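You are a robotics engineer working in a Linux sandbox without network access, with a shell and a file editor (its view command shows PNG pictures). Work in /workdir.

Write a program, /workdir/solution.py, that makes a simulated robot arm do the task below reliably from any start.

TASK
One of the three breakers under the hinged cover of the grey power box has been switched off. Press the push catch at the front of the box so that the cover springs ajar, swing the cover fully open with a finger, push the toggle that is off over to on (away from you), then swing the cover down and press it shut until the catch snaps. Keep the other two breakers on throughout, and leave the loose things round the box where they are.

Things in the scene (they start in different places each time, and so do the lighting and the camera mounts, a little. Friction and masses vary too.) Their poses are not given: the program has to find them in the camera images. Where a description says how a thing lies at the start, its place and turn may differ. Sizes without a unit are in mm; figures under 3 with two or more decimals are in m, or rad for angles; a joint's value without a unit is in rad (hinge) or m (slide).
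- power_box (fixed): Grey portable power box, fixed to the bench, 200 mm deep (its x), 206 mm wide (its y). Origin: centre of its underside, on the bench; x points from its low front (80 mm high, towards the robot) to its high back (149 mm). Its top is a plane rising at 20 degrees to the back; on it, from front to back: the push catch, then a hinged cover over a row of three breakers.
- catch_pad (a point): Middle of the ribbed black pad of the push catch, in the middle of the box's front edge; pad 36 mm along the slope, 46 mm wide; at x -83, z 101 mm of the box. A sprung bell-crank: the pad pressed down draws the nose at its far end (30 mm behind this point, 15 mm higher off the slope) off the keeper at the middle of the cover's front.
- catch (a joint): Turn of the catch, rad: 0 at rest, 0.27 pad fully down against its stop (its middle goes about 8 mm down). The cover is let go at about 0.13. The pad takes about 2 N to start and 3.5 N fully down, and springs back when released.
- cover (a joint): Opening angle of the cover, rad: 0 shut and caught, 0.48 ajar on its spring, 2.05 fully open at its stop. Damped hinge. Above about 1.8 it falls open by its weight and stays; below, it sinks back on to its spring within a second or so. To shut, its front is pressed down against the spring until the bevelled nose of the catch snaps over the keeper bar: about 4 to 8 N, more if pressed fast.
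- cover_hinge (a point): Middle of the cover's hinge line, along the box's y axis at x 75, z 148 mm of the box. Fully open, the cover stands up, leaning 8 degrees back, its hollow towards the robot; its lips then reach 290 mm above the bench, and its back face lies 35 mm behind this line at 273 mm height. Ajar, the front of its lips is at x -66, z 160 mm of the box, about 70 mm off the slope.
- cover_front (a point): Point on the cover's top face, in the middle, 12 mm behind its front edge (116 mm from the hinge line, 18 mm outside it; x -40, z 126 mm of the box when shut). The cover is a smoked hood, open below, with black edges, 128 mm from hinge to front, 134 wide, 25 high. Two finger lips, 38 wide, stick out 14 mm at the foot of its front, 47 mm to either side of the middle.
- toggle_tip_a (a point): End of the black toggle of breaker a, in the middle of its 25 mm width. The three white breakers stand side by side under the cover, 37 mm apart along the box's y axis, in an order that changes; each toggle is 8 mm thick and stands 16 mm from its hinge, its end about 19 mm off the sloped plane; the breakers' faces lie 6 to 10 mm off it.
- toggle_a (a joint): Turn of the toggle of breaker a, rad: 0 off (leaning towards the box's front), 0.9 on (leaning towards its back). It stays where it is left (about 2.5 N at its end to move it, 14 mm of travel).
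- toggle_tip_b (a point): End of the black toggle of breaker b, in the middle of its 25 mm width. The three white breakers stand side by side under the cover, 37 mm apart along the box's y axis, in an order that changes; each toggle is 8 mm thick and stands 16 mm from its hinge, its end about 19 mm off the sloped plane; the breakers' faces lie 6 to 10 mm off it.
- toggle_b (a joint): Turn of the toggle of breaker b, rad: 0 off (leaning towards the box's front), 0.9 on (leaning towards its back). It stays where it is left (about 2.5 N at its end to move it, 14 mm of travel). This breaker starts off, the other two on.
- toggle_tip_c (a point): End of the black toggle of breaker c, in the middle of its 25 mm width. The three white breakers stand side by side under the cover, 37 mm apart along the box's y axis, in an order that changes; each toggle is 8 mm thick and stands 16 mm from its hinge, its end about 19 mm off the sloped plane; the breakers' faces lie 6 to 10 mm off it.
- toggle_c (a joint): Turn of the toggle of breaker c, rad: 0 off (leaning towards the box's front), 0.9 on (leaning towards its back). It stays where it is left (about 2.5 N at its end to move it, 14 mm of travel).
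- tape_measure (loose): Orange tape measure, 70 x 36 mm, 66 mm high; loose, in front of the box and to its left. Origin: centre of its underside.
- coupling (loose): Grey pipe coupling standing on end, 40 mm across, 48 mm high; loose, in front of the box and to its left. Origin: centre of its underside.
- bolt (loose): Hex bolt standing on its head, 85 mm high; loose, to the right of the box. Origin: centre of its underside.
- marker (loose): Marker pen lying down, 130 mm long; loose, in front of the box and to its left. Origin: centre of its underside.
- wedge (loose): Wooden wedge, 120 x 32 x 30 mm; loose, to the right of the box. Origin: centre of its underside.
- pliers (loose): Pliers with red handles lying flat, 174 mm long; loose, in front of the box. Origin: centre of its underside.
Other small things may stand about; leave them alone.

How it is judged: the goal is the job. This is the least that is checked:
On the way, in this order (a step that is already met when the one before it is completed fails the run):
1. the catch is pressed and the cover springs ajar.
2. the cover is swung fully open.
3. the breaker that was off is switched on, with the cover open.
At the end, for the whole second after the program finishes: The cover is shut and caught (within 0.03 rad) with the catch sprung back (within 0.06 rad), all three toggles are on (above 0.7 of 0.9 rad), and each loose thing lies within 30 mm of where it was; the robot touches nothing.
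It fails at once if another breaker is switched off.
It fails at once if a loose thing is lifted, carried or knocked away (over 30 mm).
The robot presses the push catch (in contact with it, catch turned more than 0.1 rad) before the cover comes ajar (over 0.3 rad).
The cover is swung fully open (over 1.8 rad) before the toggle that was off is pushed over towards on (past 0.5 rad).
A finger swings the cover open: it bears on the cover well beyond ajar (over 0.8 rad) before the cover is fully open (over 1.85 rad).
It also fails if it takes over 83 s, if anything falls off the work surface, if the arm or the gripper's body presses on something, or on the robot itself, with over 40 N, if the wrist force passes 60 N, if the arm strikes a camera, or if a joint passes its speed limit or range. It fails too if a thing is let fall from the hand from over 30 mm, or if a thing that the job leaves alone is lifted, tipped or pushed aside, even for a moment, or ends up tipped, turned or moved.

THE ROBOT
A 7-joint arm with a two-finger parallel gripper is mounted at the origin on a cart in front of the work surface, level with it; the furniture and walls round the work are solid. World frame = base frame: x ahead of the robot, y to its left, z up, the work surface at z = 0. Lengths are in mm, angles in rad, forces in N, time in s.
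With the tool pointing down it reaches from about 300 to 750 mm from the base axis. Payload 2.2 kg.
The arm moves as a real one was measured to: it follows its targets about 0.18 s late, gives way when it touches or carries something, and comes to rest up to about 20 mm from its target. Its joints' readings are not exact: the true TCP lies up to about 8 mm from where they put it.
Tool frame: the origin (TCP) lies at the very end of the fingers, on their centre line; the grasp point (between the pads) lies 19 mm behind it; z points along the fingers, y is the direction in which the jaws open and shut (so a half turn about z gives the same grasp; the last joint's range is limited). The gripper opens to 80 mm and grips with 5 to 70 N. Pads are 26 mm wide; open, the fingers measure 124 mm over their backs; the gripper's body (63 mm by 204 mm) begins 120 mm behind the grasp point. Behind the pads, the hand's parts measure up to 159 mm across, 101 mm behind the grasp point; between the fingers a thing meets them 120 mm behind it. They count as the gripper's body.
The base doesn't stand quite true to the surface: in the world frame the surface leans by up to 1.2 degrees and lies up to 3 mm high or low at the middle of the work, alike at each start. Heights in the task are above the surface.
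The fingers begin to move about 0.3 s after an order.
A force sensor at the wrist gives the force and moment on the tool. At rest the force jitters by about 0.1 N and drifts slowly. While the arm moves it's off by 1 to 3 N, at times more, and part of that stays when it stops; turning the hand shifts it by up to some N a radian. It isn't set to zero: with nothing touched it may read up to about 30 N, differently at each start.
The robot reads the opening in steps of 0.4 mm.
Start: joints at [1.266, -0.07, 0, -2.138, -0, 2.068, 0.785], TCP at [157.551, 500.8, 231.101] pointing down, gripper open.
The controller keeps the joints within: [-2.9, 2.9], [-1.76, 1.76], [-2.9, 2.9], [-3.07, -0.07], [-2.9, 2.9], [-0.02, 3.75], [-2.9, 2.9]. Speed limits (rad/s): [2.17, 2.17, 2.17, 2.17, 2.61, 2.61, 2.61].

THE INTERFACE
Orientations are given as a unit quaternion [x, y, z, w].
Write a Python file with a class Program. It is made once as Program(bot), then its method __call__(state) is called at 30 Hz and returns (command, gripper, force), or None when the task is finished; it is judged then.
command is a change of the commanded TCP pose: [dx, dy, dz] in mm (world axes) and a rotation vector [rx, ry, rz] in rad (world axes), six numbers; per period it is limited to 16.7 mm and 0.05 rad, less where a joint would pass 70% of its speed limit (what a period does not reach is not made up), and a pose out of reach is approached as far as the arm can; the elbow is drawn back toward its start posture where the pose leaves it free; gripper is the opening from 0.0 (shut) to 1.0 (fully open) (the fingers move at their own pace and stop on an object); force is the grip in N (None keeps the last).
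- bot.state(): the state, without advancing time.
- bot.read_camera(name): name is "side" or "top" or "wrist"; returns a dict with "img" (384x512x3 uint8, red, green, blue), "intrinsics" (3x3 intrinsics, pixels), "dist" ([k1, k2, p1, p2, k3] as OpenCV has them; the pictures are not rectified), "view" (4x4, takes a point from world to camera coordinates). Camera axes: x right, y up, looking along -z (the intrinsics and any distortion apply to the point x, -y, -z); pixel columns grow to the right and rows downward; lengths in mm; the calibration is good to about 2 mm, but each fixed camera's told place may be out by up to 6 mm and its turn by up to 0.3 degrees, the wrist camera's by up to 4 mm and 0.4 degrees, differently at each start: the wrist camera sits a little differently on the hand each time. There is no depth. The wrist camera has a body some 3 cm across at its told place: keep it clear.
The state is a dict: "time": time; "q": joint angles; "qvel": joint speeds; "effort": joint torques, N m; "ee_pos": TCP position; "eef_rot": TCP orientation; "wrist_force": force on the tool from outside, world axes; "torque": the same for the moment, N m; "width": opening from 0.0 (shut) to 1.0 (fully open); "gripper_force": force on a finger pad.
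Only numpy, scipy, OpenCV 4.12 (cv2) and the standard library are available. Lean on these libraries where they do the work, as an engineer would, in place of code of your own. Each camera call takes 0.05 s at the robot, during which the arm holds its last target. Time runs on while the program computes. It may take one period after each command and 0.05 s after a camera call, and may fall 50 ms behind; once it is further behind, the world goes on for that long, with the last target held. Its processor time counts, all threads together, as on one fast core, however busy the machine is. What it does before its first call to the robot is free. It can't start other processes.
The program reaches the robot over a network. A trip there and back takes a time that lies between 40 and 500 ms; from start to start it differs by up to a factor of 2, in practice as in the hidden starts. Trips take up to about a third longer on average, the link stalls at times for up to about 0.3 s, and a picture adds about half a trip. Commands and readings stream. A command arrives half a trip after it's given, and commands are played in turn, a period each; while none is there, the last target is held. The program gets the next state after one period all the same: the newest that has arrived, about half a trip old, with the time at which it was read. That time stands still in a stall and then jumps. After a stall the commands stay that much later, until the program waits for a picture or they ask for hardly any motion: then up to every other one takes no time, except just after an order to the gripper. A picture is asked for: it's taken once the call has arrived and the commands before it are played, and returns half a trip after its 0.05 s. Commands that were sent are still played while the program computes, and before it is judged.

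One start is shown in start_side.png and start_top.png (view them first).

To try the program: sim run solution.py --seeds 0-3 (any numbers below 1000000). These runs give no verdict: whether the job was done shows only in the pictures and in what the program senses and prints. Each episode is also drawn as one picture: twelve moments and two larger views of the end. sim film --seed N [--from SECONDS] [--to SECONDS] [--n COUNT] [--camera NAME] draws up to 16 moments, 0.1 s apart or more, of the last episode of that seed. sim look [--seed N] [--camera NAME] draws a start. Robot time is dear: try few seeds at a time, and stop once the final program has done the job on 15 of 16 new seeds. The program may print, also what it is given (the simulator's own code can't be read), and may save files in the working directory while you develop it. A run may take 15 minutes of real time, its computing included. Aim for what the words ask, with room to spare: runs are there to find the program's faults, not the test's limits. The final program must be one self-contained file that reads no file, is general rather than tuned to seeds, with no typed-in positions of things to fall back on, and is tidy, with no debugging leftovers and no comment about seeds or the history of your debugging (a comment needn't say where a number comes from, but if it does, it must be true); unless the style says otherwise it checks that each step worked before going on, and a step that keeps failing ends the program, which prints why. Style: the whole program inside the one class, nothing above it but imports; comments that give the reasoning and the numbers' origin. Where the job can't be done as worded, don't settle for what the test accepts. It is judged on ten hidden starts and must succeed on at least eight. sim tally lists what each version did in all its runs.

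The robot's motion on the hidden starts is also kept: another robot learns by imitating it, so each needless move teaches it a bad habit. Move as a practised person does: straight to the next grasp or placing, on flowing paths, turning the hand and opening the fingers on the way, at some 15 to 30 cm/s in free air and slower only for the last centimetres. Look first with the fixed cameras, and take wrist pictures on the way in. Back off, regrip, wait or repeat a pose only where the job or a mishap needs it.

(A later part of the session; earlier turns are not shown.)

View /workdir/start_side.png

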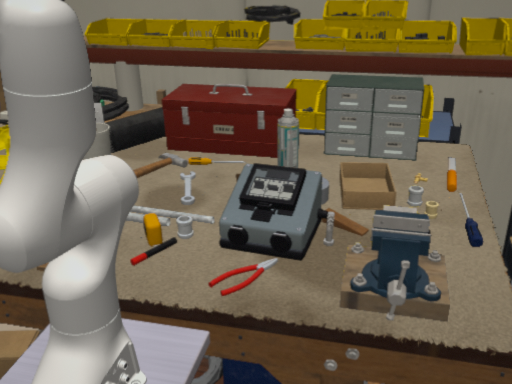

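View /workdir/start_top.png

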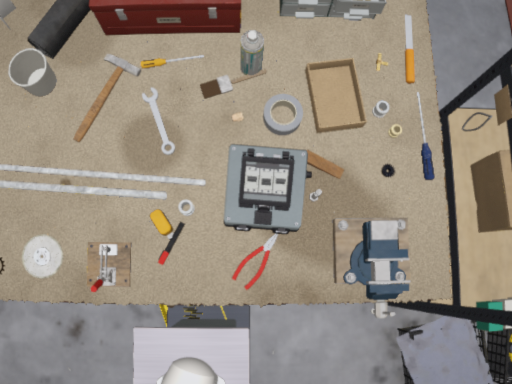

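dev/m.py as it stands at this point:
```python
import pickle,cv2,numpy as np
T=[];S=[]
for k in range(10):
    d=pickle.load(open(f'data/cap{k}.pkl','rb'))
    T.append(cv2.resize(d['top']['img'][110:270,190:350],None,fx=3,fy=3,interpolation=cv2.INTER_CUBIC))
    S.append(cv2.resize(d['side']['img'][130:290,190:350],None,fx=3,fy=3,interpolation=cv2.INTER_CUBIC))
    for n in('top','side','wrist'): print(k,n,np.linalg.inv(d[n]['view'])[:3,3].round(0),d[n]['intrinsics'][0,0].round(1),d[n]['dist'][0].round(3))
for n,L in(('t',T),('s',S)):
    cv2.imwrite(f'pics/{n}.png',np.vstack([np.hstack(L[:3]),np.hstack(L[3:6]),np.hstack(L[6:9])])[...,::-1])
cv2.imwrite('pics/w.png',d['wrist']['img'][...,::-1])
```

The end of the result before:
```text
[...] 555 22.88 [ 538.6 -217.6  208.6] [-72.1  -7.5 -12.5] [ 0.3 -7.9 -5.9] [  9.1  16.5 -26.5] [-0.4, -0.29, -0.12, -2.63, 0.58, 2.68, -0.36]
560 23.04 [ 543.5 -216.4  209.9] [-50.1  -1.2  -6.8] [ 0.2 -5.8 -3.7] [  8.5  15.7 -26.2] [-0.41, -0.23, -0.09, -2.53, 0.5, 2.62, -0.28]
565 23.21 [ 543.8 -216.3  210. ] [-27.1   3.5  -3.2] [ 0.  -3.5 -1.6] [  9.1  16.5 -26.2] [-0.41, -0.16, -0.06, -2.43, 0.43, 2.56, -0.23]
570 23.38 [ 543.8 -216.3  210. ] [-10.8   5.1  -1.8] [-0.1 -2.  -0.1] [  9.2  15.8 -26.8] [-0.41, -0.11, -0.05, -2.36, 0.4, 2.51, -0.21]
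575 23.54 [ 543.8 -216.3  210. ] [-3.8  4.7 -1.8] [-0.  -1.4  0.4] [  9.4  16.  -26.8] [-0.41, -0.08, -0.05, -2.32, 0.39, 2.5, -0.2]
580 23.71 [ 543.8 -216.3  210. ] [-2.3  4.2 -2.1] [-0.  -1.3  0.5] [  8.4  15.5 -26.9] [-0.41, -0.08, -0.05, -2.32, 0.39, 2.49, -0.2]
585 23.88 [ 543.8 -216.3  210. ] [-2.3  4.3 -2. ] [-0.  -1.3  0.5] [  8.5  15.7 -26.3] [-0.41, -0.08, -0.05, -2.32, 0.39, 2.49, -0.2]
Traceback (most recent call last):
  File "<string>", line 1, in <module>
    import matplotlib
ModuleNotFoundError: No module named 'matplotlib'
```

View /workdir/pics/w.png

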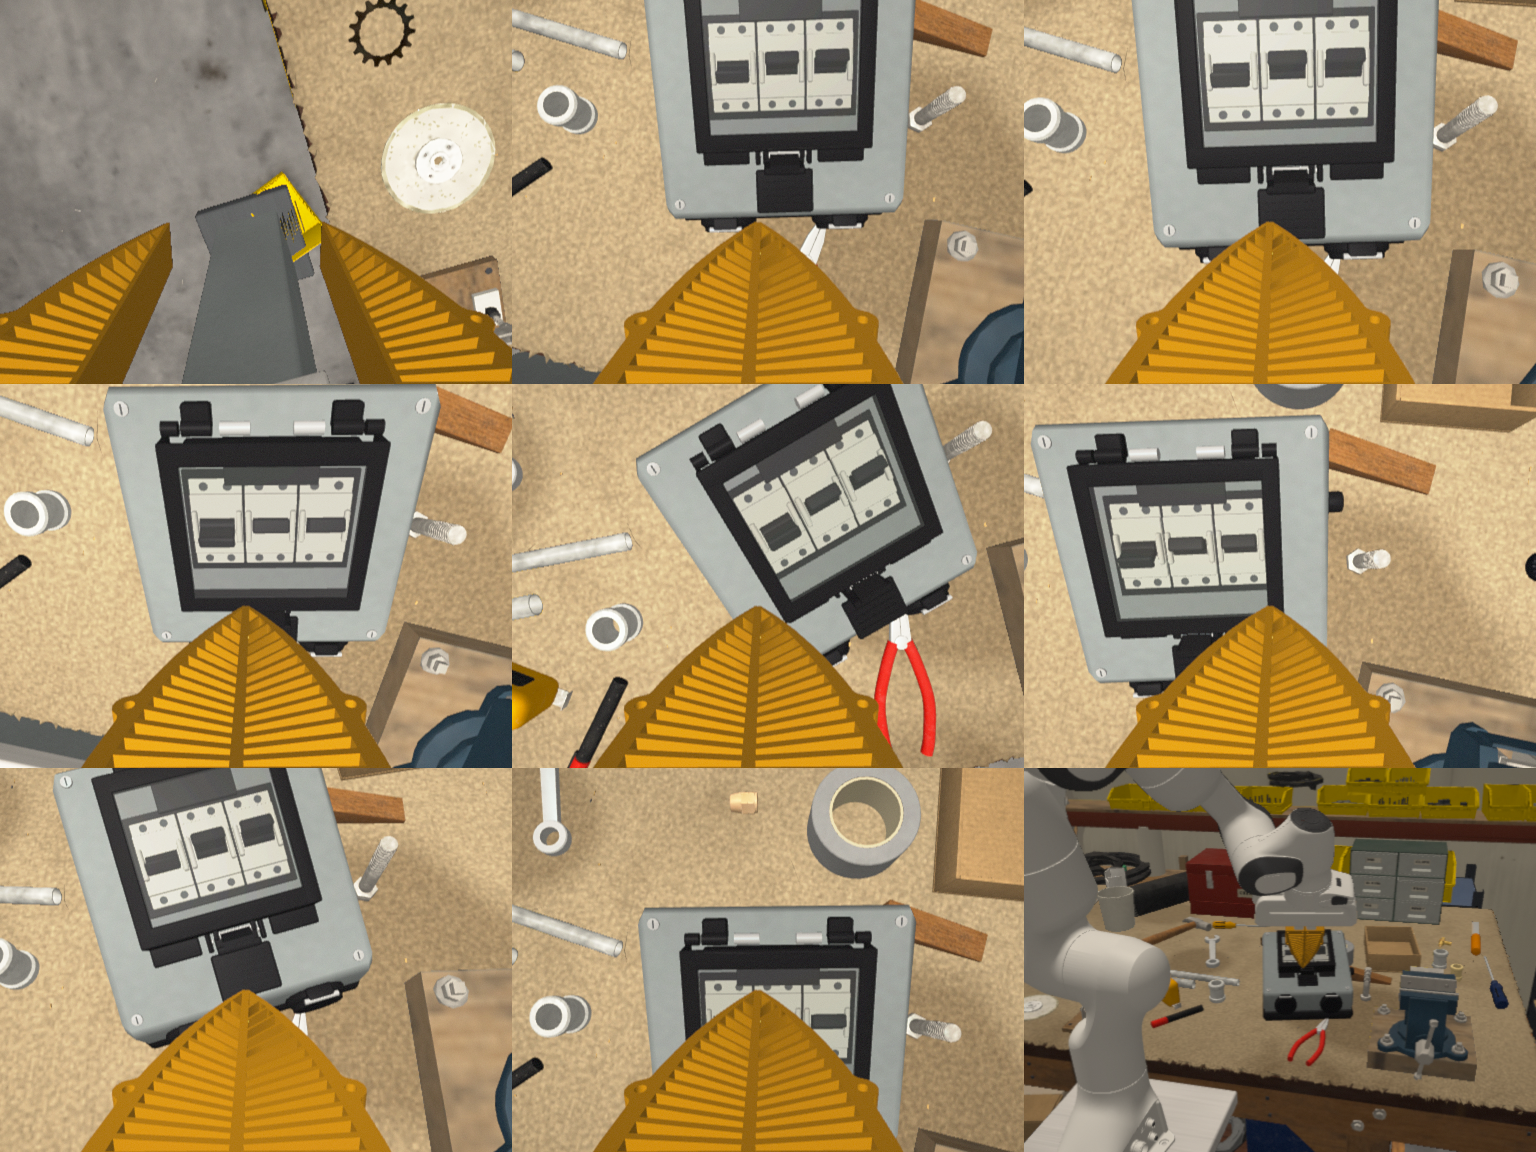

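```bash
cd /workdir; cat > dev/p2.py <<'E'
import pickle,cv2,numpy as np
log,pics=pickle.load(open('data/ex1.pkl','rb'))
a=cv2.resize(pics[2][0]['wrist']['img'][0:280,110:430],None,fx=4,fy=4,interpolation=cv2.INTER_CUBIC)
a=(255*(a/255.)**.6).astype(np.uint8)
cv2.imwrite('pics/a.png',a[...,::-1])
a=cv2.resize(pics[3][0]['wrist']['img'][0:280,110:430],None,fx=4,fy=4,interpolation=cv2.INTER_CUBIC)
a=(255*(a/255.)**.6).astype(np.uint8)
cv2.imwrite('pics/b.png',a[...,::-1])
E
python3 dev/p2.py
```

View /workdir/pics/a.png

View /workdir/pics/b.png

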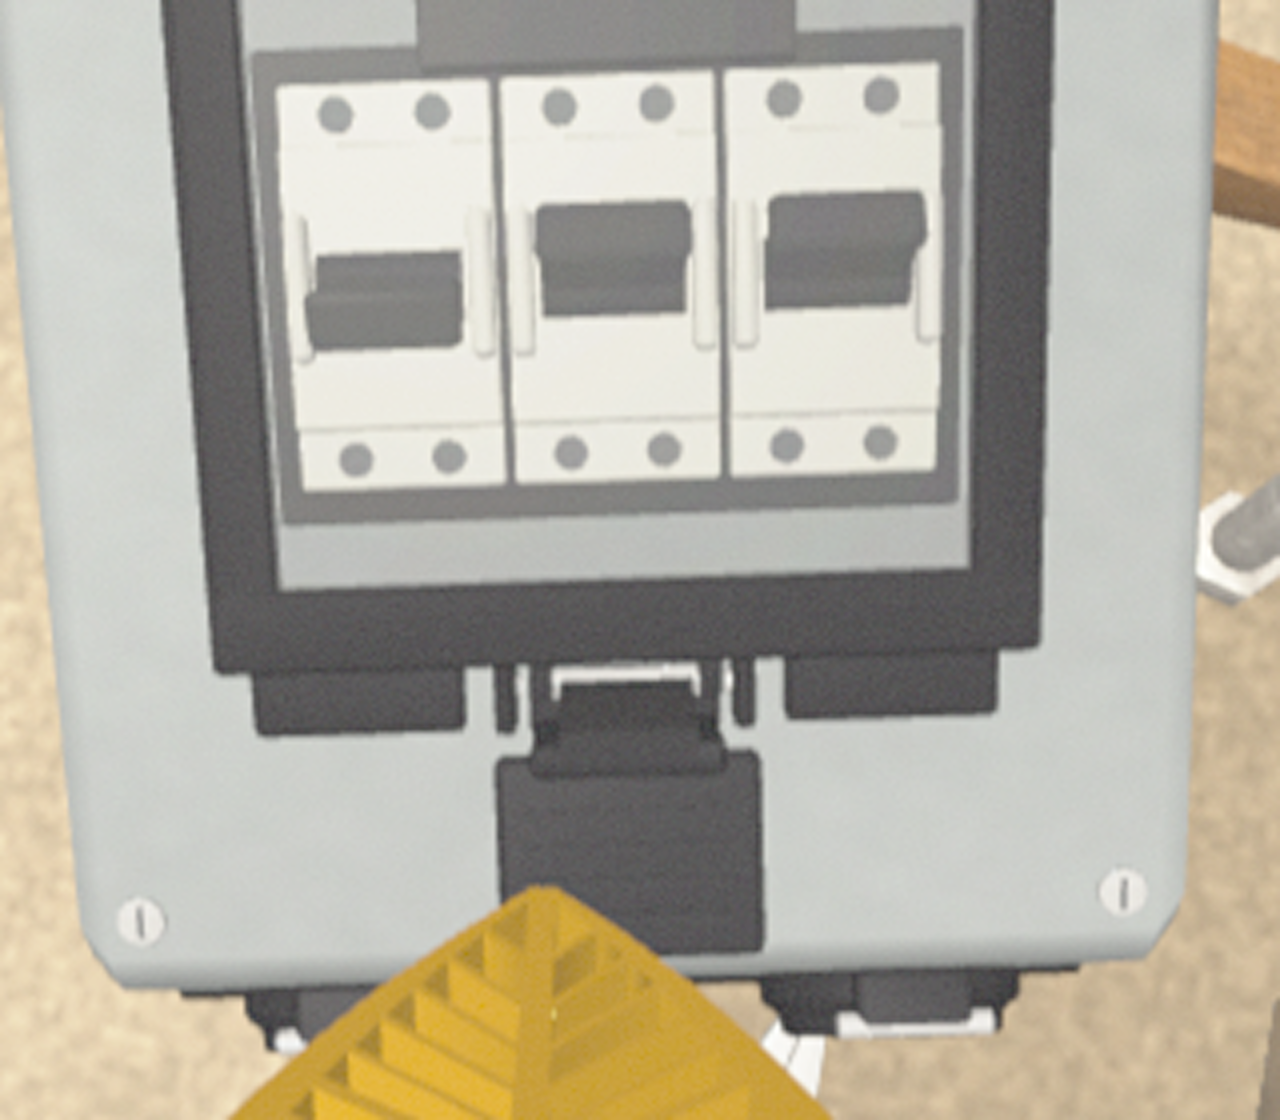

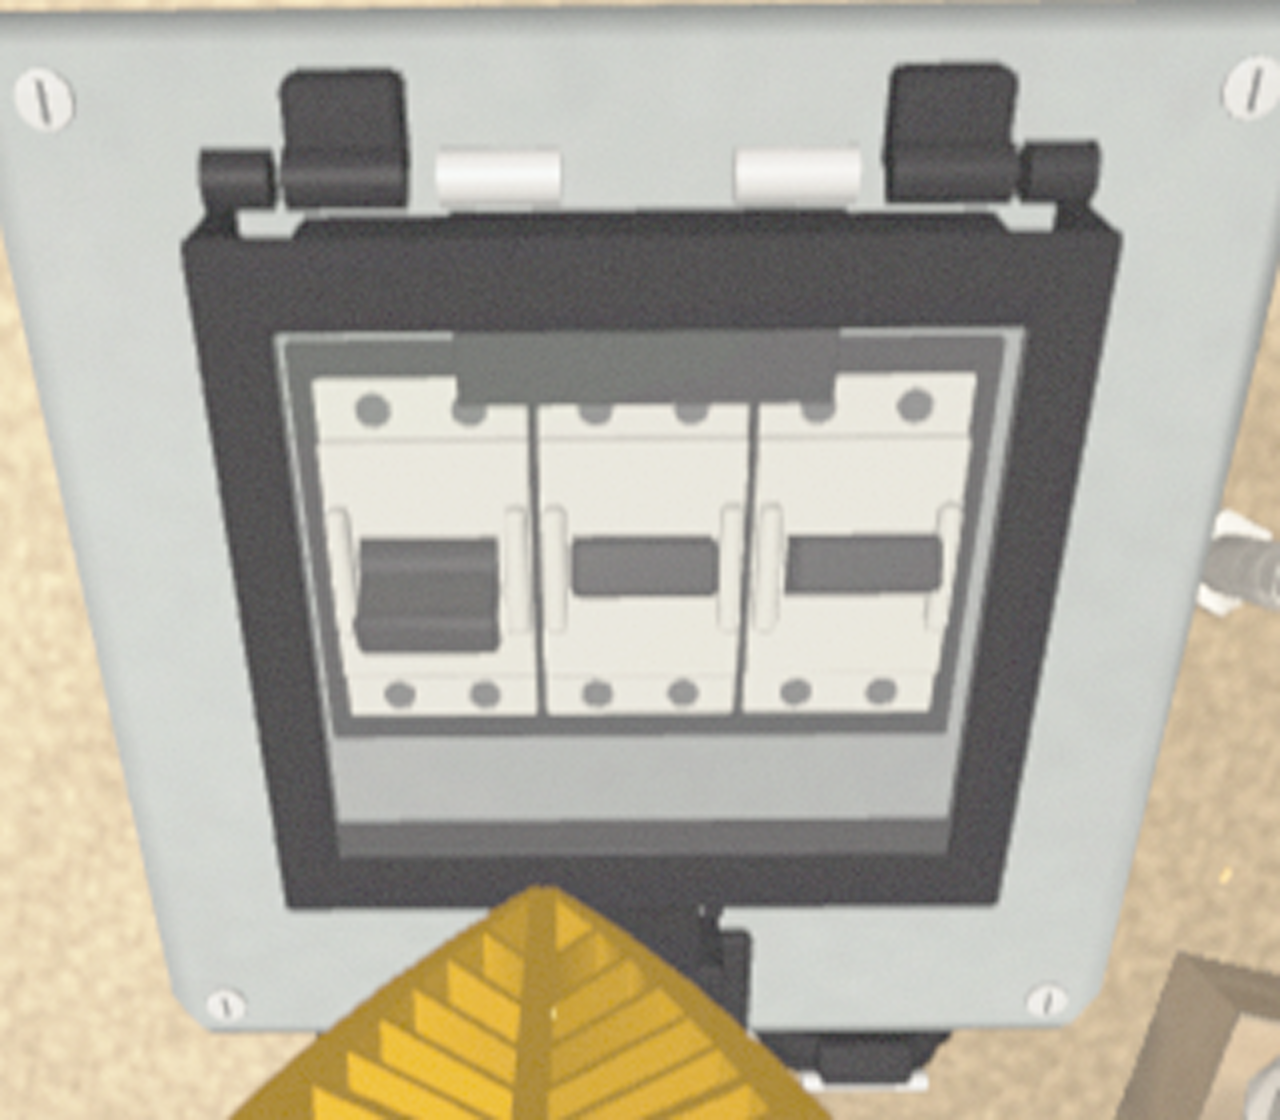

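```bash
cd /workdir; cat > dev/p3.py <<'E'
import pickle,cv2,numpy as np
from scipy.optimize import least_squares
from scipy.spatial.transform import Rotation as R
np.set_printoptions(precision=1,suppress=True,linewidth=200)
log,pics=pickle.load(open('data/ex1.pkl','rb'))
def ray(c,px):
    n=cv2.undistortPoints(np.array([[px]],float),c['intrinsics'],c['dist'])[0,0]
    V=np.linalg.inv(c['view']);r=V[:3,:3]@[n[0],-n[1],-1];return V[:3,3],r/np.linalg.norm(r)
def z(p): return ((p[0]+.5)/4-.5+110,(p[1]+.5)/4-.5)
def tri(L):
    A=sum(np.eye(3)-np.outer(r,r) for o,r in L);b=sum((np.eye(3)-np.outer(r,r))@o for o,r in L);return np.linalg.solve(A,b)
A,B=pics[2][0]['wrist'],pics[3][0]['wrist']
M={'sL':((140,921),(226,1004)),'sR':((1123,892),(1047,1001)),
'dBL':((335,114),(372,410)),'dBR':((881,95),(914,405)),'dFL':((356,459),(400,694)),'dFR':((880,442),(881,691)),
'dF2':((449,457),(485,694)),'dF3':((570,452),(597,693)),'dF4':((664,449),(682,692)),'dF5':((787,445),(795,691)),
'wBL':((277,86),(312,379)),'wBR':((938,62),(976,373)),'wFL':((304,491),(352,716)),'wFR':((935,470),(930,711)),
'cFL':((214,672),(287,909)),'cFR':((1040,646),(998,904)),'iFL':((280,590),(339,858)),'iFR':((969,567),(947,853)),
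'offFL':((308,348),(357,651)),'offFR':((462,345),(499,650)),'onBL':((538,204),(573,539)),'onBR':((690,201),(717,537))}
P={k:tri([ray(A,z(a)),ray(B,z(b))]) for k,(a,b) in M.items()}
y=P['sL']-P['sR']+P['dBL']-P['dBR']+P['dFL']-P['dFR'];y/=np.linalg.norm(y);print('y',y*100)
u=(P['dBL']+P['dBR']-P['dFL']-P['dFR']);u-=y*(u@y);u/=np.linalg.norm(u);print('u',u*100,np.degrees(np.arcsin(u[2])))
u=np.cross(y,[0,0,1]);u/=np.linalg.norm(u);n=np.cross(u,y);u,n=u*np.cos(.349)+n*np.sin(.349),n*np.cos(.349)-u*np.sin(.349)
Rm=np.c_[u,y,n];O=(P['cFL']+P['cFR'])/2-Rm@[-128,0,19];print('hinge',O)
for k in P: print(k,P[k],Rm.T@(P[k]-O))
def bp(c,p,h):
    o,r=ray(c,z(p));o=Rm.T@(o-O);r=Rm.T@r;return o+r*(h-o[2])/r[2]
for nm,p,h in[('padBL',(497,758),10),('padBR',(760,750),10),('padFR',(765,950),10),('lipL',(257,737),-3),('lipL',(465,728),-3),('lipR',(787,718),-3),('lipR',(998,712),-3),('offB',(390,253),4),('onF',(615,315),4),('nose',(625,682),20),('nose',(625,775),25),('rib',(522,352),5),('rib',(522,210),5),('step',(600,420),4),('step',(600,137),4),('fr',(285,523),-4),('fr',(962,28),-4),('lab',(420,68),19)]: print(nm,bp(A,p,h))
for nm,p,h in[('hingeL',(202,175),0),('hingeR',(1098,168),0),('cBL',(184,245),19),('cBR',(1121,237),19),('iBL',(274,335),19),('iBR',(1025,327),19),('sBL',(43,99),-5),('stop',(345,72),10),('offB',(430,540),4),('onF',(645,595),8)]: print(nm,bp(B,p,h))
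# fingers in tool frame
st=pics[2][1];T=np.eye(4);T[:3,:3]=R.from_quat(st['eef_rot']).as_matrix();T[:3,3]=st['ee_pos']
c=dict(A);c['view']=A['view']@T;print(np.linalg.inv(c['view'])[:3,3])
for p in[(542,886),(528,888),(558,888),(400,975),(230,1118),(832,1118)]:
    o,r=ray(c,z(p));print(p,o+r*(13-o[0])/r[0],o+r*(0-o[2])/r[2])
E
python3 dev/p3.py
```

```text
y [-26.4  96.4   0.2]
u [91.2 24.9 32.5] 18.981324137353383
hinge [ 588.5 -211.6  143.8]
sL [ 405.  -166.8   77.7] [-177.8   91.6   -5.8]
sR [ 453.1 -343.6   77. ] [-178.2  -91.6   -6.1]
dBL [ 543.6 -176.1  125.6] [-38.1  46.1  -5.6]
dBR [ 568.  -264.4  125.7] [-37.8 -45.5  -5.4]
dFL [ 491.9 -190.5  107.2] [-94.8  45.8  -4.6]
dFR [ 516.2 -278.7  107.1] [-94.7 -45.6  -4.5]
dF2 [ 496.1 -206.1  107. ] [-94.9  29.6  -4.6]
dF3 [ 501.8 -226.6  107.3] [-94.7   8.4  -4.4]
dF4 [ 506.2 -242.3  107.1] [-94.7  -7.9  -4.6]
dF5 [ 511.9 -263.   106.9] [-94.7 -29.4  -4.7]
wBL [ 546.1 -165.4  125.9] [-33.   55.8  -7.1]
wBR [ 575.6 -272.5  126.4] [-32.7 -55.3  -6.5]
wFL [ 484.8 -182.5  105.1] [-100.    55.5   -4.9]
wFR [ 514.4 -289.5  104.7] [-99.8 -55.6  -5.2]
cFL [ 448.2 -180.   118.3] [-128.    67.5   19.3]
cFR [ 484.1 -310.2  117.4] [-128.   -67.5   18.7]
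iFL [ 462.9 -188.   123.4] [-114.9   55.9   20. ]
iFR [ 492.7 -295.6  122.9] [-114.7  -55.7   19.6]
offFL [ 502.5 -182.8  126.3] [-76.8  50.5   9.3]
offFR [ 509.  -207.   125.8] [-77.   25.5   8.8]
onBL [ 532.1 -214.4  132.7] [-55.5  12.2   8.4]
onBR [ 538.7 -237.9  132. ] [-55.7 -12.2   7.7]
padBL [-145.7   23.6   10. ]
padBR [-145.7  -21.5   10. ]
padFR [-181.7  -22.1   10. ]
lipL [-143.2   67.4   -3. ]
lipL [-142.7   29.9   -3. ]
lipR [-142.7  -27.8   -3. ]
lipR [-142.8  -65.7   -3. ]
offB [-61.7  37.9   4. ]
onF [-72.7   1.2   4. ]
nose [-131.6    1.5   20. ]
nose [-146.    2.   25.]
rib [-78.2  16.8   5. ]
rib [-55.8  15.9   5. ]
step [-89.6   4.2   4. ]
step [-44.9   2.9   4. ]
fr [-105.4   59.8   -4. ]
fr [-28.3 -57.4  -4. ]
lab [-37.1  30.   19. ]
hingeL [ 2.  66.6  0. ]
hingeR [  1.8 -68.8   0. ]
cBL [-2.9 65.8 19. ]
cBR [ -3.  -67.7  19. ]
iBL [-16.2  54.7  19. ]
iBR [-16.  -56.1  19. ]
sBL [11.9 90.  -5. ]
stop [18.1 41.9 10. ]
offB [-57.7  35.8   4. ]
onF [-66.6  -1.1   8. ]
[  84.2    6.2 -185.8]
(542, 886) [13.   0.2 -7.2] [10.1 -0.1  0. ]
(528, 888) [13.  -1.6 -7.8] [ 9.9 -1.9  0. ]
(558, 888) [13.   2.2 -7.8] [9.9 2.1 0. ]
(400, 975) [ 13.  -14.8 -33.8] [ -2.9 -19.5   0. ]
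(230, 1118) [ 13.  -26.7 -64.3] [-24.8 -44.1   0. ]
(832, 1118) [ 13.   28.5 -64.2] [-24.7  40.3  -0. ]
```

```bash
cd /workdir; cat > dev/p4.py <<'E'
exec(open('dev/p3.py').read().split("for k in P: print")[0])
def proj(c,V,X):
    x=X@V[:3,:3].T+V[:3,3];K=c['intrinsics'];return np.c_[x[:,0]/-x[:,2],x[:,1]/x[:,2]]*K[0,0]+K[:2,2]
def dots(g,h,n=0): return np.array([[-66.4+s*g,b*37+t*h,n] for s in(-1,1) for b in(-1,0,1) for t in(-1,1)])
T0=np.eye(4);T0[:3,:3]=Rm;T0[:3,3]=O
obs=[]
for i in range(1,7):
    c=pics[i][0]['wrist'];g=cv2.cvtColor(c['img'],cv2.COLOR_RGB2GRAY).astype(float);px=proj(c,c['view']@T0,dots(28.4,8.2,-4.6));L=[]
    for j,p in enumerate(px):
        for it in range(4):
            w=cv2.getRectSubPix(g.astype(np.float32),(13,13),tuple(p));yy,xx=np.mgrid[-6:7,-6:7];m=xx**2+yy**2<=36
            d=np.clip(np.percentile(w,85)*.88-w,0,None)*m
            p=p+[(d*xx).sum()/d.sum(),(d*yy).sum()/d.sum()]
        ring=w[(xx**2+yy**2>30)&m].min()/np.percentile(w,85)
        if ring>.8 and np.linalg.norm(p-px[j])<5:L.append((j,*p))
    obs.append((c,np.array(L)));print(i,len(L))
def D(x):
    T=np.eye(4);T[:3,:3]=R.from_rotvec(x[3:]).as_matrix();T[:3,3]=x[:3];return T
def res(x):
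    return np.concatenate([(proj(c,c['view']@T0@D(x[2+6*i:8+6*i]),dots(*x[:2]))[L[:,0].astype(int)]-L[:,1:]).ravel() for i,(c,L) in enumerate(obs)])
r=least_squares(res,np.r_[28.4,8.2,np.zeros(36)],loss='soft_l1',f_scale=.2);print(r.x[:2].round(2).tolist(),r.fun.std())
Ts=[T0@D(r.x[2+6*i:8+6*i]) for i in range(6)]
for T in Ts: print((T@[-66.4,0,0,1])[:3],R.from_matrix(T[:3,:3]).as_euler('ZYX',degrees=True))
A=dict(A,view=A['view']@Ts[1]);B=dict(B,view=B['view']@Ts[2])
for k,(a,b) in M.items(): print(k,tri([ray(A,z(a)),ray(B,z(b))]))
E
python3 dev/p4.py
```

```text
y [-26.4  96.4   0.2]
u [91.2 24.9 32.5] 18.981324137353383
hinge [ 588.5 -211.6  143.8]
1 6
2 12
3 2
4 0
5 2
6 6
Traceback (most recent call last):
  File "/workdir/dev/p4.py", line 21, in <module>
    r=least_squares(res,np.r_[28.4,8.2,np.zeros(36)],loss='soft_l1',f_scale=.2);print(r.x[:2].round(2).tolist(),r.fun.std())
  File "/workdir/dev/p4.py", line 20, in res
    return np.concatenate([(proj(c,c['view']@T0@D(x[2+6*i:8+6*i]),dots(*x[:2]))[L[:,0].astype(int)]-L[:,1:]).ravel() for i,(c,L) in enumerate(obs)])
                                                                                ~^^^^^
IndexError: too many indices for array: array is 1-dimensional, but 2 were indexed
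```

```bash
cd /workdir; cat > dev/p4.py <<'E'
exec(open('dev/p3.py').read().split("for k in P: print")[0])
def proj(c,V,X):
    x=X@V[:3,:3].T+V[:3,3];K=c['intrinsics'];return np.c_[x[:,0]/-x[:,2],x[:,1]/x[:,2]]*K[0,0]+K[:2,2]
def dots(g,h,n=0): return np.array([[-66.4+s*g,b*37+t*h,n] for s in(-1,1) for b in(-1,0,1) for t in(-1,1)])
T0=np.eye(4);T0[:3,:3]=Rm;T0[:3,3]=O
obs=[]
def blobs(img):
    g=cv2.cvtColor(img,cv2.COLOR_RGB2GRAY).astype(np.float32)
    bg=cv2.morphologyEx(g,cv2.MORPH_CLOSE,np.ones((13,13)));d=1-g/(bg+1e-3)
    n,lab,s,_=cv2.connectedComponentsWithStats((d>.25).astype(np.uint8));out=[]
    for i in range(1,n):
        x,y,w,h,a=s[i]
        if 12<a<100 and a>.6*w*h and .6<w/h<1.7 and x>0 and y>0:
            m=cv2.moments(np.clip(d[y-1:y+h+1,x-1:x+w+1]-.1,0,None));out.append([x-1+m['m10']/m['m00'],y-1+m['m01']/m['m00']])
    return np.array(out)
for i in range(1,7):
    c=pics[i][0]['wrist'];px=proj(c,c['view']@T0,dots(28.4,8.2,-4.6));b=blobs(c['img'])
    dd=(b[None]-px[:,None]);f=dd.reshape(-1,2);s=f[np.argmax((np.linalg.norm(f[:,None]-f[None],axis=2)<4).sum(1))]
    e=np.linalg.norm(dd-s,axis=2);L=[(j,*b[e[j].argmin()]) for j in range(12) if e[j].min()<5]
    obs.append((c,np.array(L)));print(i,len(L),len(b),s)
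def D(x):
    T=np.eye(4);T[:3,:3]=R.from_rotvec(x[3:]).as_matrix();T[:3,3]=x[:3];return T
def res(x):
    return np.concatenate([(proj(c,c['view']@T0@D(x[2+6*i:8+6*i]),dots(*x[:2]))[L[:,0].astype(int)]-L[:,1:]).ravel() for i,(c,L) in enumerate(obs)])
r=least_squares(res,np.r_[28.4,8.2,np.zeros(36)],loss='soft_l1',f_scale=.2);print(r.x[:2].round(2).tolist(),r.fun.std())
Ts=[T0@D(r.x[2+6*i:8+6*i]) for i in range(6)]
for T in Ts: print((T@[-66.4,0,0,1])[:3],R.from_matrix(T[:3,:3]).as_euler('ZYX',degrees=True))
A=dict(A,view=A['view']@Ts[1]);B=dict(B,view=B['view']@Ts[2])
for k,(a,b) in M.items(): print(k,tri([ray(A,z(a)),ray(B,z(b))]))
E
python3 dev/p4.py
```

```text
y [-26.4  96.4   0.2]
u [91.2 24.9 32.5] 18.981324137353383
hinge [ 588.5 -211.6  143.8]
1 12 20 [-0.  -1.2]
2 12 20 [-1.1 -0. ]
3 12 15 [2.1 0. ]
4 11 16 [-2.6 -3.8]
5 12 16 [0.4 2.6]
6 12 16 [-2.5  1.6]
[27.98, 8.0] 0.22259043677082085
[ 529.  -227.2  120.8] [ 15.3 -19.3  -0. ]
[ 527.9 -226.7  119.8] [ 15.4 -19.2  -0.2]
[ 530.4 -228.2  121.5] [ 15.4 -20.8  -0.1]
[ 532.4 -224.5  122.9] [ 15.4 -19.8  -0. ]
[ 528.  -228.8  120.3] [ 15.4 -19.2  -0.3]
[ 526.7 -225.7  118.8] [ 15.3 -19.   -0.2]
sL [-175.5   89.8    0.1]
sR [-175.5  -89.4    0.5]
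dBL [-38.1  45.1  -0.9]
dBR [-38.1 -45.1  -1.1]
dFL [-94.2  45.   -0. ]
dFR [-94.3 -45.1  -0. ]
dF2 [-94.4  29.   -0.1]
dF3 [-94.3   8.1   0.1]
dF4 [-94.3  -8.   -0.1]
dF5 [-94.3 -29.1  -0.2]
wBL [-33.1  54.7  -2.2]
wBR [-33.1 -54.8  -2.1]
wFL [-99.4  54.5  -0.3]
wFR [-99.4 -54.9  -0.6]
cFL [-127.4   66.5   22.9]
cFR [-127.5  -66.8   22.6]
iFL [-114.5   55.    23.4]
iFR [-114.4  -55.2   23.2]
offFL [-76.6  49.6  13. ]
offFR [-76.9  24.9  12.5]
onBL [-55.6  11.7  12.1]
onBR [-55.8 -12.4  11.4]
```

```bash
cd /workdir; cat > solution.py <<'E'
from collections import deque

import cv2
import numpy as np
from scipy.interpolate import PchipInterpolator
from scipy.optimize import least_squares
from scipy.spatial.transform import Rotation


class Program:
    DT = 1 / 30
    LAG = 0.18
    LEAD = 0.12
    KP, KI = 0.5, 3.0
    ACCEL = 700.0
    FAST, SWING, NEAR, TOUCH = 280.0, 170.0, 90.0, 30.0
    TRIES = 3

    SLOPE = np.radians(20)
    HINGE_Z = 148.0
    AJAR, OPEN = 0.48, 2.05
    PAD = np.array([-164.6, 0.0, 10.0])
    LIP = np.array([-142.0, 47.0, -7.0])
    COVER_TOP = 18.0
    ROW = np.array([-37.0, 0.0, 37.0])
    TOGGLE_U, TOGGLE_N = -67.0, -5.4
    SCREWS = np.array([[u, y + dy, -4.0] for y in (-37, 0, 37) for dy in (-8, 8) for u in (-95, -39)])
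    HALF_TIP = 13.0

    PLATE = (-185, 20, -99, 99, -10, -10, 140)
    FIXED = [PLATE, (-105, -29, -59, 59, -10, -9, 50),
             (-100, -34, -54.5, -19.5, -9, -4, 210), (-100, -34, -17.5, 17.5, -9, -4, 210),
             (-100, -34, 19.5, 54.5, -9, -4, 210),
             (-74, -59, -49.5, -24.5, 0, 7, 50), (-74, -59, -12.5, 12.5, 0, 7, 50),
             (-74, -59, 24.5, 49.5, 0, 7, 50),
             (-182, -146, -23, 23, 6, 10, 30), (-148, -132, -16, 16, 0, 20, 30),
             (-5, 18, 35, 53, -10, 5, 30), (-5, 18, -53, -35, -10, 5, 30)]
    COVER = [(-38, -16, -32, 32, 18, 18, 70),
             (-128, -126, -67, 67, -7, 18, 30), (-128, -115, -67, 67, 16, 18, 30),
             (-7, -5, -67, 67, -7, 18, 30), (-16, -4, -67, 67, 16, 18, 30),
             (-128, -4, 65, 67, -7, 18, 30), (-128, -4, 55, 67, 16, 18, 30),
             (-128, -4, -67, -65, -7, 18, 30), (-128, -4, -67, -55, 16, 18, 30),
             (-142, -128, 28, 66, -7, -4, 30), (-142, -128, -66, -28, -7, -4, 30)]

    class Failure(Exception):
        pass

    def __init__(self, bot):
        cv2.setNumThreads(1)
        self.bot = bot
        self.steps = self.run()
        self.state = None
        self.panel = None

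    def __call__(self, state):
        self.fresh = self.state is None or state["time"] > self.state["time"]
        self.state = state
        try:
            command = next(self.steps, None)
        except self.Failure as why:
            print("Stopped:", why)
            return None
        return None if command is None else (command, 0.0, 30.0)

    # ---- job

    def run(self):
        self.start_control()
        self.find_box()
        yield from self.approach()
        yield from self.release_catch()
        yield from self.open_cover()
        yield from self.switch_on()
        yield from self.shut_cover()
        print("Done")

    def approach(self):
        goal = self.pose(self.PAD + [-8, 0, 65], 26)
        ends = np.array([self.ref[:2], goal[:2]])
        via = (self.ref + goal) / 2
        via[:2] *= 0.9 * np.linalg.norm(ends, axis=1).mean() / np.linalg.norm(via[:2])
        via[2] = max(self.ref[2], goal[2])
        yield from self.move([(via, self.FAST), (goal, self.FAST)])
        cam = self.bot.read_camera("wrist")
        if not self.refine_box(cam):
            raise self.Failure("no screws")
        angles = self.toggle_angles(cam)
        self.off = int(np.argmin(angles))

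    def release_catch(self):
        spot = self.PAD + [-4, 0, 0]
        yield from self.move([(self.pose(spot + [0, 0, 10], 28), self.SWING)], end_speed=self.TOUCH)
        yield from self.press(self.pose(spot + [0, 0, -35], 28), 7.0)
        self.mark('pad')
        self.side = 1 if self.off >= 1 else -1
        yield from self.move([(self.pose(spot + [-3, 0, 14], 30), self.NEAR),
                              (self.pose(spot + [-3, self.side * 35, 26], 33), self.NEAR)])
        self.cover_state(self.bot.read_camera("wrist"))

    def open_cover(self):
        path = []
        for angle in np.linspace(0.42, 1.9, 9):
            tilt = np.interp(angle, [0.42, 1.0], [35, 40])
            lean = np.radians(tilt) - self.SLOPE
            along, front = np.array([np.sin(lean), 0, -np.cos(lean)]), np.array([np.cos(lean), 0, np.sin(lean)])
            lip = self.swung(self.LIP * [1, self.side, 1], angle)
            path.append((self.pose(lip + 30 * along - self.HALF_TIP * front, tilt), self.SWING if path else self.NEAR))
        yield from self.move(path)
        self.mark('open')
        yield from self.hold(0.15)
        y = self.ROW[self.off]
        yield from self.move([(self.pose([-25, (y + self.side * 47) / 2, 112], 33), self.FAST),
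                              (self.pose([-105, y, 85], 22), self.FAST)])
        cam = self.bot.read_camera("wrist")
        self.refine_box(cam, self.OPEN)
        self.cover_state(cam)
        self.toggle_angles(cam)

    def switch_on(self):
        y = self.ROW[self.off]
        yield from self.move([(self.pose([-100, y, 14], 14), self.SWING)], end_speed=self.TOUCH)
        yield from self.press(self.pose([-100, y, -20], 14), 2.5, 15)
        self.mark('face')
        yield from self.move([(self.pose([-98, y, 4], 14), self.TOUCH)])
        yield from self.press(self.pose([-45, y, 4], 14), 9.0)
        self.mark('toggle')
        yield from self.move([(self.pose([-84, y, 14], 16), self.NEAR), (self.pose([-98, y / 2, 70], 20), self.SWING)])
        cam = self.bot.read_camera("wrist")
        self.refine_box(cam, self.OPEN)
        self.cover_state(cam)
        self.toggle_angles(cam)

    def shut_cover(self):
        def at(r, n, angle, tilt):
            return self.pose(self.swung([-r, 0, n], angle), tilt)
        path = [(at(135, -55, self.OPEN, 18), self.FAST), (at(166, -15, self.OPEN, 16), self.FAST),
                (at(162, 30, self.OPEN, 14), self.FAST), (at(135, 50, self.OPEN, 12), self.SWING),
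                (at(112, 46, self.OPEN, 12), self.SWING)]
        for angle in np.linspace(1.95, 0.45, 8):
            tilt = np.interp(angle, [0.45, 1.7], [20, 12])
            corner = self.HALF_TIP * abs(np.sin(angle + np.radians(tilt) - self.SLOPE))
            path.append((at(108, self.COVER_TOP + corner, angle, tilt), self.SWING))
        path.append((at(108, self.COVER_TOP, 0.15, 20), self.NEAR))
        yield from self.move(path, end_speed=self.TOUCH)
        yield from self.press(at(108, self.COVER_TOP - 35, 0, 20), 15.0, tare=False)
        self.mark('shut')
        yield from self.move([(self.pose([-135, 0, 100], 22), self.SWING)])
        yield from self.hold(0.2)
        cam = self.bot.read_camera("wrist")
        self.cover_state(cam)
        self.refine_box(cam)
        self.toggle_angles(cam)

    def mark(self, name):
        pass

    # ---- geometry

    def swung(self, points, angle):
        return Rotation.from_rotvec([0, angle, 0]).apply(points)

    def panel_at(self, x, y, yaw):
        frame = np.eye(4)
        frame[:3, :3] = Rotation.from_euler("ZY", [yaw, -self.SLOPE]).as_matrix()
        frame[:3, 3] = x, y, self.HINGE_Z
        return frame

    def heading(self):
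        return np.arctan2(self.panel[1, 0], self.panel[0, 0])

    def pose(self, point, tilt):
        return np.r_[self.panel[:3] @ np.r_[point, 1], self.heading(), -np.radians(tilt), 0]

    def tip(self):
        return self.panel[:3, :3].T @ (self.state["ee_pos"] - self.panel[:3, 3])

    # ---- motion

    def start_control(self):
        upright = Rotation.from_quat(self.state["eef_rot"]) * Rotation.from_rotvec([np.pi, 0, 0])
        self.ref = np.r_[self.state["ee_pos"], upright.as_euler("ZYX")]
        self.sent = self.ref.copy()
        self.speed = 0.0
        self.expected = deque([self.ref[:3].copy()] * 16, maxlen=16)
        self.error, self.integral = np.zeros(3), np.zeros(3)
        self.forces = deque([self.state["wrist_force"]], maxlen=8)
        self.zero = self.state["wrist_force"]

    def step(self, ref, rate, give=None):
        if self.fresh:
            self.forces.append(self.state["wrist_force"])
            trail = np.array(self.expected)[:-1]
            legs = np.diff(trail, axis=0)
            offsets = self.state["ee_pos"] - trail[:-1]
            share = np.clip((offsets * legs).sum(1) / ((legs ** 2).sum(1) + 1e-9), 0, 1)
            offsets -= share[:, None] * legs
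            error = offsets[np.argmin(np.linalg.norm(offsets, axis=1))]
            if give is not None:
                error -= give * (error @ give)
            self.error += 0.4 * (error - self.error)
            self.integral = np.clip(self.integral + self.KI * self.DT * error, -30, 30)
        if np.linalg.norm(self.state["wrist_force"] - self.zero) > 35:
            raise self.Failure("the hand ran into something")
        target = ref + self.LEAD * rate
        self.expected.append(self.expected[-1] + (target[:3] - self.expected[-1]) * self.DT / self.LAG)
        target[:3] -= self.KP * self.error + self.integral
        change = target - self.sent
        target = self.sent + change / max(1, np.linalg.norm(change[:3]) / 15, np.linalg.norm(change[3:]) / 0.04)
        turn = Rotation.from_euler("ZYX", target[3:]) * Rotation.from_euler("ZYX", self.sent[3:]).inv()
        command = np.r_[target[:3] - self.sent[:3], turn.as_rotvec()]
        self.ref, self.sent = ref, target
        return command

    def hold(self, seconds):
        for _ in range(round(seconds / self.DT)):
            yield self.step(self.ref, np.zeros(6))

    def move(self, path, end_speed=0.0):
        poses = np.array([self.ref] + [pose for pose, _ in path])
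        scale = np.array([1, 1, 1, 200, 200, 200])
        knots = np.r_[0, np.cumsum(np.linalg.norm(np.diff(poses, axis=0) * scale, axis=1) + 1e-3)]
        curve = PchipInterpolator(knots, poses)
        s = np.linspace(0, knots[-1], int(knots[-1] / 2) + 4)
        ds = np.linalg.norm(np.diff(curve(s) * scale, axis=0), axis=1)
        caps = np.array([speed for _, speed in path])[np.searchsorted(knots[1:-1], s)]
        bend = np.linalg.norm(curve(s, 2)[:, :3], axis=1)
        v = np.minimum(caps, np.sqrt(2 * self.ACCEL / (bend + 1e-9)))
        v[0], v[-1] = self.speed, end_speed
        for i in range(1, len(v)):
            v[i] = min(v[i], np.sqrt(v[i - 1] ** 2 + 2 * self.ACCEL * ds[i - 1]))
        for i in range(len(v) - 2, -1, -1):
            v[i] = min(v[i], np.sqrt(v[i + 1] ** 2 + 2 * self.ACCEL * ds[i]))
        times = np.r_[0, np.cumsum(2 * ds / (v[1:] + v[:-1]))]
        ticks = np.linspace(0, times[-1], int(times[-1] / self.DT) + 2)
        refs = curve(PchipInterpolator(times, s)(ticks))
        rates = np.gradient(refs, self.DT, axis=0)
        if not end_speed:
            rates[-1] = 0
        for ref, rate in zip(refs[1:], rates[1:]):
            yield self.step(ref, rate)
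        self.speed = end_speed

    def press(self, goal, force, speed=TOUCH, tare=True):
        if tare:
            self.zero = np.median(self.forces, axis=0)
        start = self.ref
        length = np.linalg.norm(goal[:3] - start[:3])
        way = (goal - start) / length
        self.speed = 0.0
        for s in np.arange(speed * self.DT, length, speed * self.DT):
            yield self.step(start + way * s, way * speed, way[:3])
            if (self.zero - np.mean(list(self.forces)[-2:], axis=0)) @ way[:3] > force:
                return True
        return False

    # ---- vision

    def project(self, cam, frame, points):
        view = np.diag([1, -1, -1, 1]) @ cam["view"] @ frame
        pixels, _ = cv2.projectPoints(np.asarray(points, float), cv2.Rodrigues(view[:3, :3])[0],
                                      view[:3, 3], cam["intrinsics"], cam["dist"])
        return pixels[:, 0]

    def onto_level(self, cam, pixel, z):
        x, y = cv2.undistortPoints(np.array([[pixel]], float), cam["intrinsics"], cam["dist"])[0, 0]
        eye = np.linalg.inv(cam["view"])
        ray = eye[:3, :3] @ [x, -y, -1]
        return eye[:3, 3] + ray * (z - eye[2, 3]) / ray[2]

    def draw(self, cam, frame, angle):
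        blocks = np.array(self.FIXED + self.COVER, float)
        corners = blocks[:, [[u, y, n] for u in (0, 1) for y in (2, 3) for n in (4, 5)]].reshape(-1, 3)
        corners[8 * len(self.FIXED):] = self.swung(corners[8 * len(self.FIXED):], angle)
        outlines = np.round(16 * self.project(cam, frame, corners)).astype(np.int32).reshape(-1, 8, 2)
        picture, mask = np.zeros((2, *cam["img"].shape[:2]), np.uint8)
        cv2.fillConvexPoly(mask, cv2.convexHull(outlines[0]), 1, shift=4)
        picture[:] = self.PLATE[-1]
        for outline, shade in zip(outlines, blocks[:, 6]):
            cv2.fillConvexPoly(picture, cv2.convexHull(outline), shade, cv2.LINE_AA, 4)
        return picture, mask

    def grey(self, cam):
        return cv2.cvtColor(cam["img"], cv2.COLOR_RGB2GRAY)

    def match_box(self, cam, guess, yaws, reach):
        middle = np.array([self.TOGGLE_U, 0, 0, 1])
        centre = (guess @ middle)[:3]
        grey = self.grey(cam)
        best = -1, None
        for yaw in yaws:
            frame = self.panel_at(0, 0, yaw)
            frame[:2, 3] = (centre - frame[:3] @ middle)[:2]
            picture, mask = self.draw(cam, frame, 0)
            x, y, w, h = cv2.boundingRect(mask)
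            x0, y0 = max(x - reach, 0), max(y - reach, 0)
            parts = [grey[y0:y + h + reach, x0:x + w + reach], picture[y:y + h, x:x + w], mask[y:y + h, x:x + w]]
            k = 2 if reach > 50 else 1
            area, patch, stencil = [cv2.resize(p, None, fx=1 / k, fy=1 / k, interpolation=cv2.INTER_AREA) for p in parts]
            scores = cv2.matchTemplate(area, patch, cv2.TM_CCOEFF_NORMED, mask=stencil)
            _, score, _, place = cv2.minMaxLoc(np.nan_to_num(scores, posinf=0))
            if score > best[0]:
                pixel = self.project(cam, np.eye(4), [centre])[0] + k * np.array(place) + [x0 - x, y0 - y]
                frame[:3, 3] += self.onto_level(cam, pixel, centre[2]) - centre
                best = score, frame
        return best

    def find_box(self):
        cam = self.bot.read_camera("top")
        x, y, _ = self.onto_level(cam, cam["intrinsics"][:2, 2], self.HINGE_Z)
        _, self.panel = self.match_box(cam, self.panel_at(x, y, 0), np.radians(np.arange(-40, 41, 8)), 512)
        score, self.panel = self.match_box(cam, self.panel, self.heading() + np.radians(np.arange(-6, 7, 1.5)), 6)
        return score

    def refine_box(self, cam, angle=0):
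        grey = self.grey(cam).astype(np.float32)
        dark = 1 - grey / (cv2.morphologyEx(grey, cv2.MORPH_CLOSE, np.ones((13, 13))) + 1e-3)
        spots = []
        for x, y, w, h, area in cv2.connectedComponentsWithStats((dark > 0.22).astype(np.uint8))[2][1:]:
            if 12 < area < 120 and area > 0.6 * w * h and 0.6 < w / h < 1.7 and min(x, y) > 0:
                m = cv2.moments(np.maximum(dark[y - 1:y + h + 1, x - 1:x + w + 1] - 0.1, 0))
                spots.append([x - 1 + m["m10"] / m["m00"], y - 1 + m["m01"] / m["m00"]])
        if len(spots) < 8:
            return False
        spots = np.array(spots)
        gaps = spots[None] - self.project(cam, self.panel, self.SCREWS)[:, None]
        shifts = gaps[np.linalg.norm(gaps, axis=2) < 50]
        if not len(shifts):
            return False
        misses = np.linalg.norm(gaps[None] - shifts[:, None, None], axis=3)
        misses = misses[np.argmin(np.minimum(misses.min(2), 8).sum(1))]
        seen = misses.min(1) < 8
        if seen.sum() < 8:
            return False
        found = spots[misses.argmin(1)[seen]]
        middle = self.SCREWS.mean(0)
        level = Rotation.from_euler("ZY", [self.heading(), -self.SLOPE])

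        def frame(x):
            out = np.eye(4)
            out[:3, :3] = (Rotation.from_rotvec(x[3:]) * level).as_matrix()
            out[:3, 3] = x[:3] - out[:3, :3] @ middle
            return out

        def residuals(x):
            return np.r_[(self.project(cam, frame(x), self.SCREWS[seen]) - found).ravel() / 0.2, x[3:5] / 0.015]

        fit = least_squares(residuals, np.r_[self.panel[:3] @ np.r_[middle, 1], 0, 0, 0],
                            x_scale=[1, 1, 1, 0.01, 0.01, 0.01], loss="soft_l1", f_scale=2, xtol=1e-5)
        self.dbg = seen.sum(), np.abs(fit.fun).max(), np.median(np.abs(fit.fun))
        if np.median(np.abs(fit.fun)) > 3:
            return False
        self.panel = frame(fit.x)
        return True

    def cover_state(self, cam):
        clear = cv2.cvtColor(cam["img"], cv2.COLOR_RGB2HSV)[..., 1] < 150
        clear |= self.grey(cam) < 50
        angles = [0, 0.1, 0.25, 0.4, 0.48, 0.6, 0.9, 1.2, 1.5, self.OPEN]
        grey, scores = self.grey(cam), []
        for angle in angles:
            picture, mask = self.draw(cam, self.panel, angle)
            use = clear & (mask > 0)
            scores.append(np.corrcoef(picture[use], grey[use])[0, 1])
        self.dbg = np.round(scores, 2)
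        return angles[int(np.argmax(scores))]

    def toggle_angles(self, cam):
        grey = self.grey(cam).astype(np.float32)
        eye = np.linalg.inv(cam["view"] @ self.panel)[:3, 3]
        us = self.TOGGLE_U + np.arange(-20, 20.1, 0.25)
        trials = np.linspace(-0.15, 1.05, 25)
        corners = np.array([Rotation.from_rotvec([0, a - 0.45, 0]).apply([[-4, 0, 16], [4, 0, 16]]) for a in trials])
        corners += [self.TOGGLE_U, 0, self.TOGGLE_N]
        shadow = eye[0] + (corners[..., 0] - eye[0]) * eye[2] / (eye[2] - corners[..., 2])
        edges = np.c_[np.minimum(shadow[:, 0], self.TOGGLE_U - 5.8), np.maximum(shadow[:, 1], self.TOGGLE_U + 5.8)]
        angles = []
        self.dbg = []
        for y in self.ROW:
            pixels = self.project(cam, self.panel, [[u, y + dy, 0] for u in us for dy in (-5, 0, 5)])
            profile = cv2.remap(grey, pixels.reshape(-1, 3, 2).astype(np.float32), None, cv2.INTER_LINEAR).mean(1)
            black = us[profile < (profile.min() + np.percentile(profile, 80)) / 2]
            misfit = ((edges - [black.min(), black.max()]) ** 2).sum(1)
            angles.append(trials[np.argmin(misfit)])
            self.dbg.append((black.min() - self.TOGGLE_U, black.max() - self.TOGGLE_U, misfit.min()))
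        self.dbg = np.array(self.dbg).ravel()
        return np.array(angles)
E
cat > dev/tv.py <<'E'
import sys,time,pickle,numpy as np,cv2;sys.path.insert(0,'.')
from solution import Program
np.set_printoptions(precision=2,suppress=True,linewidth=200)
class B:
    def read_camera(s,n): return s.d[n]
b=B();p=Program(b)
for k in range(10):
    b.d=pickle.load(open(f'data/cap{k}.pkl','rb'));t=time.time();s=p.find_box();print(k,s,p.panel[:3,3],np.degrees(p.heading()),time.time()-t)
log,pics=pickle.load(open('data/ex1.pkl','rb'));b.d=pics[0][0]
for i in range(1,7):
    p.find_box();c=pics[i][0]['wrist'];t=time.time()
    print(p.refine_box(c),p.dbg,p.panel[:3,3],time.time()-t);t=time.time();print(p.cover_state(c),p.dbg,time.time()-t);t=time.time();print(p.toggle_angles(c),p.dbg,time.time()-t)
    if i==2: cv2.imwrite('pics/a.png',np.hstack([p.grey(c),p.draw(c,p.panel,0)[0]]))
E
python3 dev/tv.py
```

View /workdir/pics/a.png

```text
0 0.8303272724151611 [ 592.29 -203.84  148.  ] 14.500000000000002 0.0995473861694336
1 0.8445786833763123 [ 614.67 -193.74  148.  ] 3.4999999999999996 0.08957672119140625
2 0.852203905582428 [ 614.08 -229.34  148.  ] -9.499999999999998 0.08982563018798828
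3 0.8544063568115234 [ 597.87 -258.39  148.  ] -11.499999999999998 0.08372259140014648
4 0.8425164222717285 [ 597.02 -232.89  148.  ] -11.499999999999998 0.08908700942993164
5 0.8553709387779236 [ 610.63 -248.24  148.  ] -5.0 0.07869744300842285
6 0.8441476821899414 [ 645.3  -208.18  148.  ] -14.500000000000002 0.08152961730957031
7 0.8569403886795044 [ 571.22 -216.74  148.  ] -14.500000000000002 0.08484840393066406
8 0.8559759259223938 [ 593.21 -237.15  148.  ] 4.5 0.08545923233032227
9 0.859117865562439 [ 590.49 -185.57  148.  ] 11.0 0.07947611808776855
True (np.int64(12), np.float64(0.42521026643856313), np.float64(0.11696657959838319)) [ 588.63 -210.9   146.97] 0.009955406188964844
0 [0.88 0.84 0.74 0.63 0.58 0.4  0.11 0.46 0.58 0.58] 0.005806446075439453
[0.95 0.9  0.  ] [ -5.5   11.5    0.12  -5.75  11.25   0.03 -10.75   5.5    0.12] 0.0014982223510742188
True (np.int64(12), np.float64(0.7230199725778633), np.float64(0.1207218272514865)) [ 587.65 -210.32  145.58] 0.007792234420776367
0 [0.88 0.83 0.7  0.59 0.47 0.24 0.13 0.58 0.58 0.58] 0.006984710693359375
[0.95 0.9  0.  ] [ -5.75  12.5    0.05  -5.75  12.     0.07 -10.     5.5    0.09] 0.0014011859893798828
True (np.int64(10), np.float64(3.5223533079685154), np.float64(0.26233057593728404)) [ 589.93 -211.81  148.38] 0.008201837539672852
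0 [ 0.78  0.7   0.53  0.43  0.39  0.33  0.21  0.18 -0.2   0.15] 0.007135629653930664
[ 0.9   0.9  -0.15] [ -5.     6.75   0.65  -5.     6.75   0.65 -16.5    6.75   1.54] 0.0014934539794921875
True (np.int64(12), np.float64(9.305240119164822), np.float64(0.5723875821775692)) [ 591.75 -208.01  148.83] 0.010094881057739258
0 [0.83 0.75 0.59 0.48 0.45 0.47 0.44 0.18 0.37 0.34] 0.006488323211669922
[ 0.9   0.9  -0.15] [ -5.     8.5    0.65  -5.     8.25   0.75 -14.25   6.25   0.21] 0.0014917850494384766
True (np.int64(12), np.float64(1.1782604046267409), np.float64(0.16460442022964372)) [ 587.67 -212.43  146.18] 0.008674383163452148
0 [0.81 0.73 0.58 0.5  0.47 0.48 0.44 0.17 0.36 0.28] 0.00649261474609375
[ 0.9   0.85 -0.15] [ -5.25   8.25   0.42  -5.25   8.     0.35 -14.25   6.     0.05] 0.0017497539520263672
True (np.int64(12), np.float64(1.011999341809263), np.float64(0.11982766346228857)) [ 586.56 -209.36  144.38] 0.008196830749511719
0 [0.88 0.83 0.71 0.47 0.31 0.18 0.3  0.53 0.55 0.55] 0.006292819976806641
[1.   0.95 0.  ] [-6.   13.75  0.04 -6.   13.5   0.08 -8.5   5.25  0.42] 0.0013780593872070312
```

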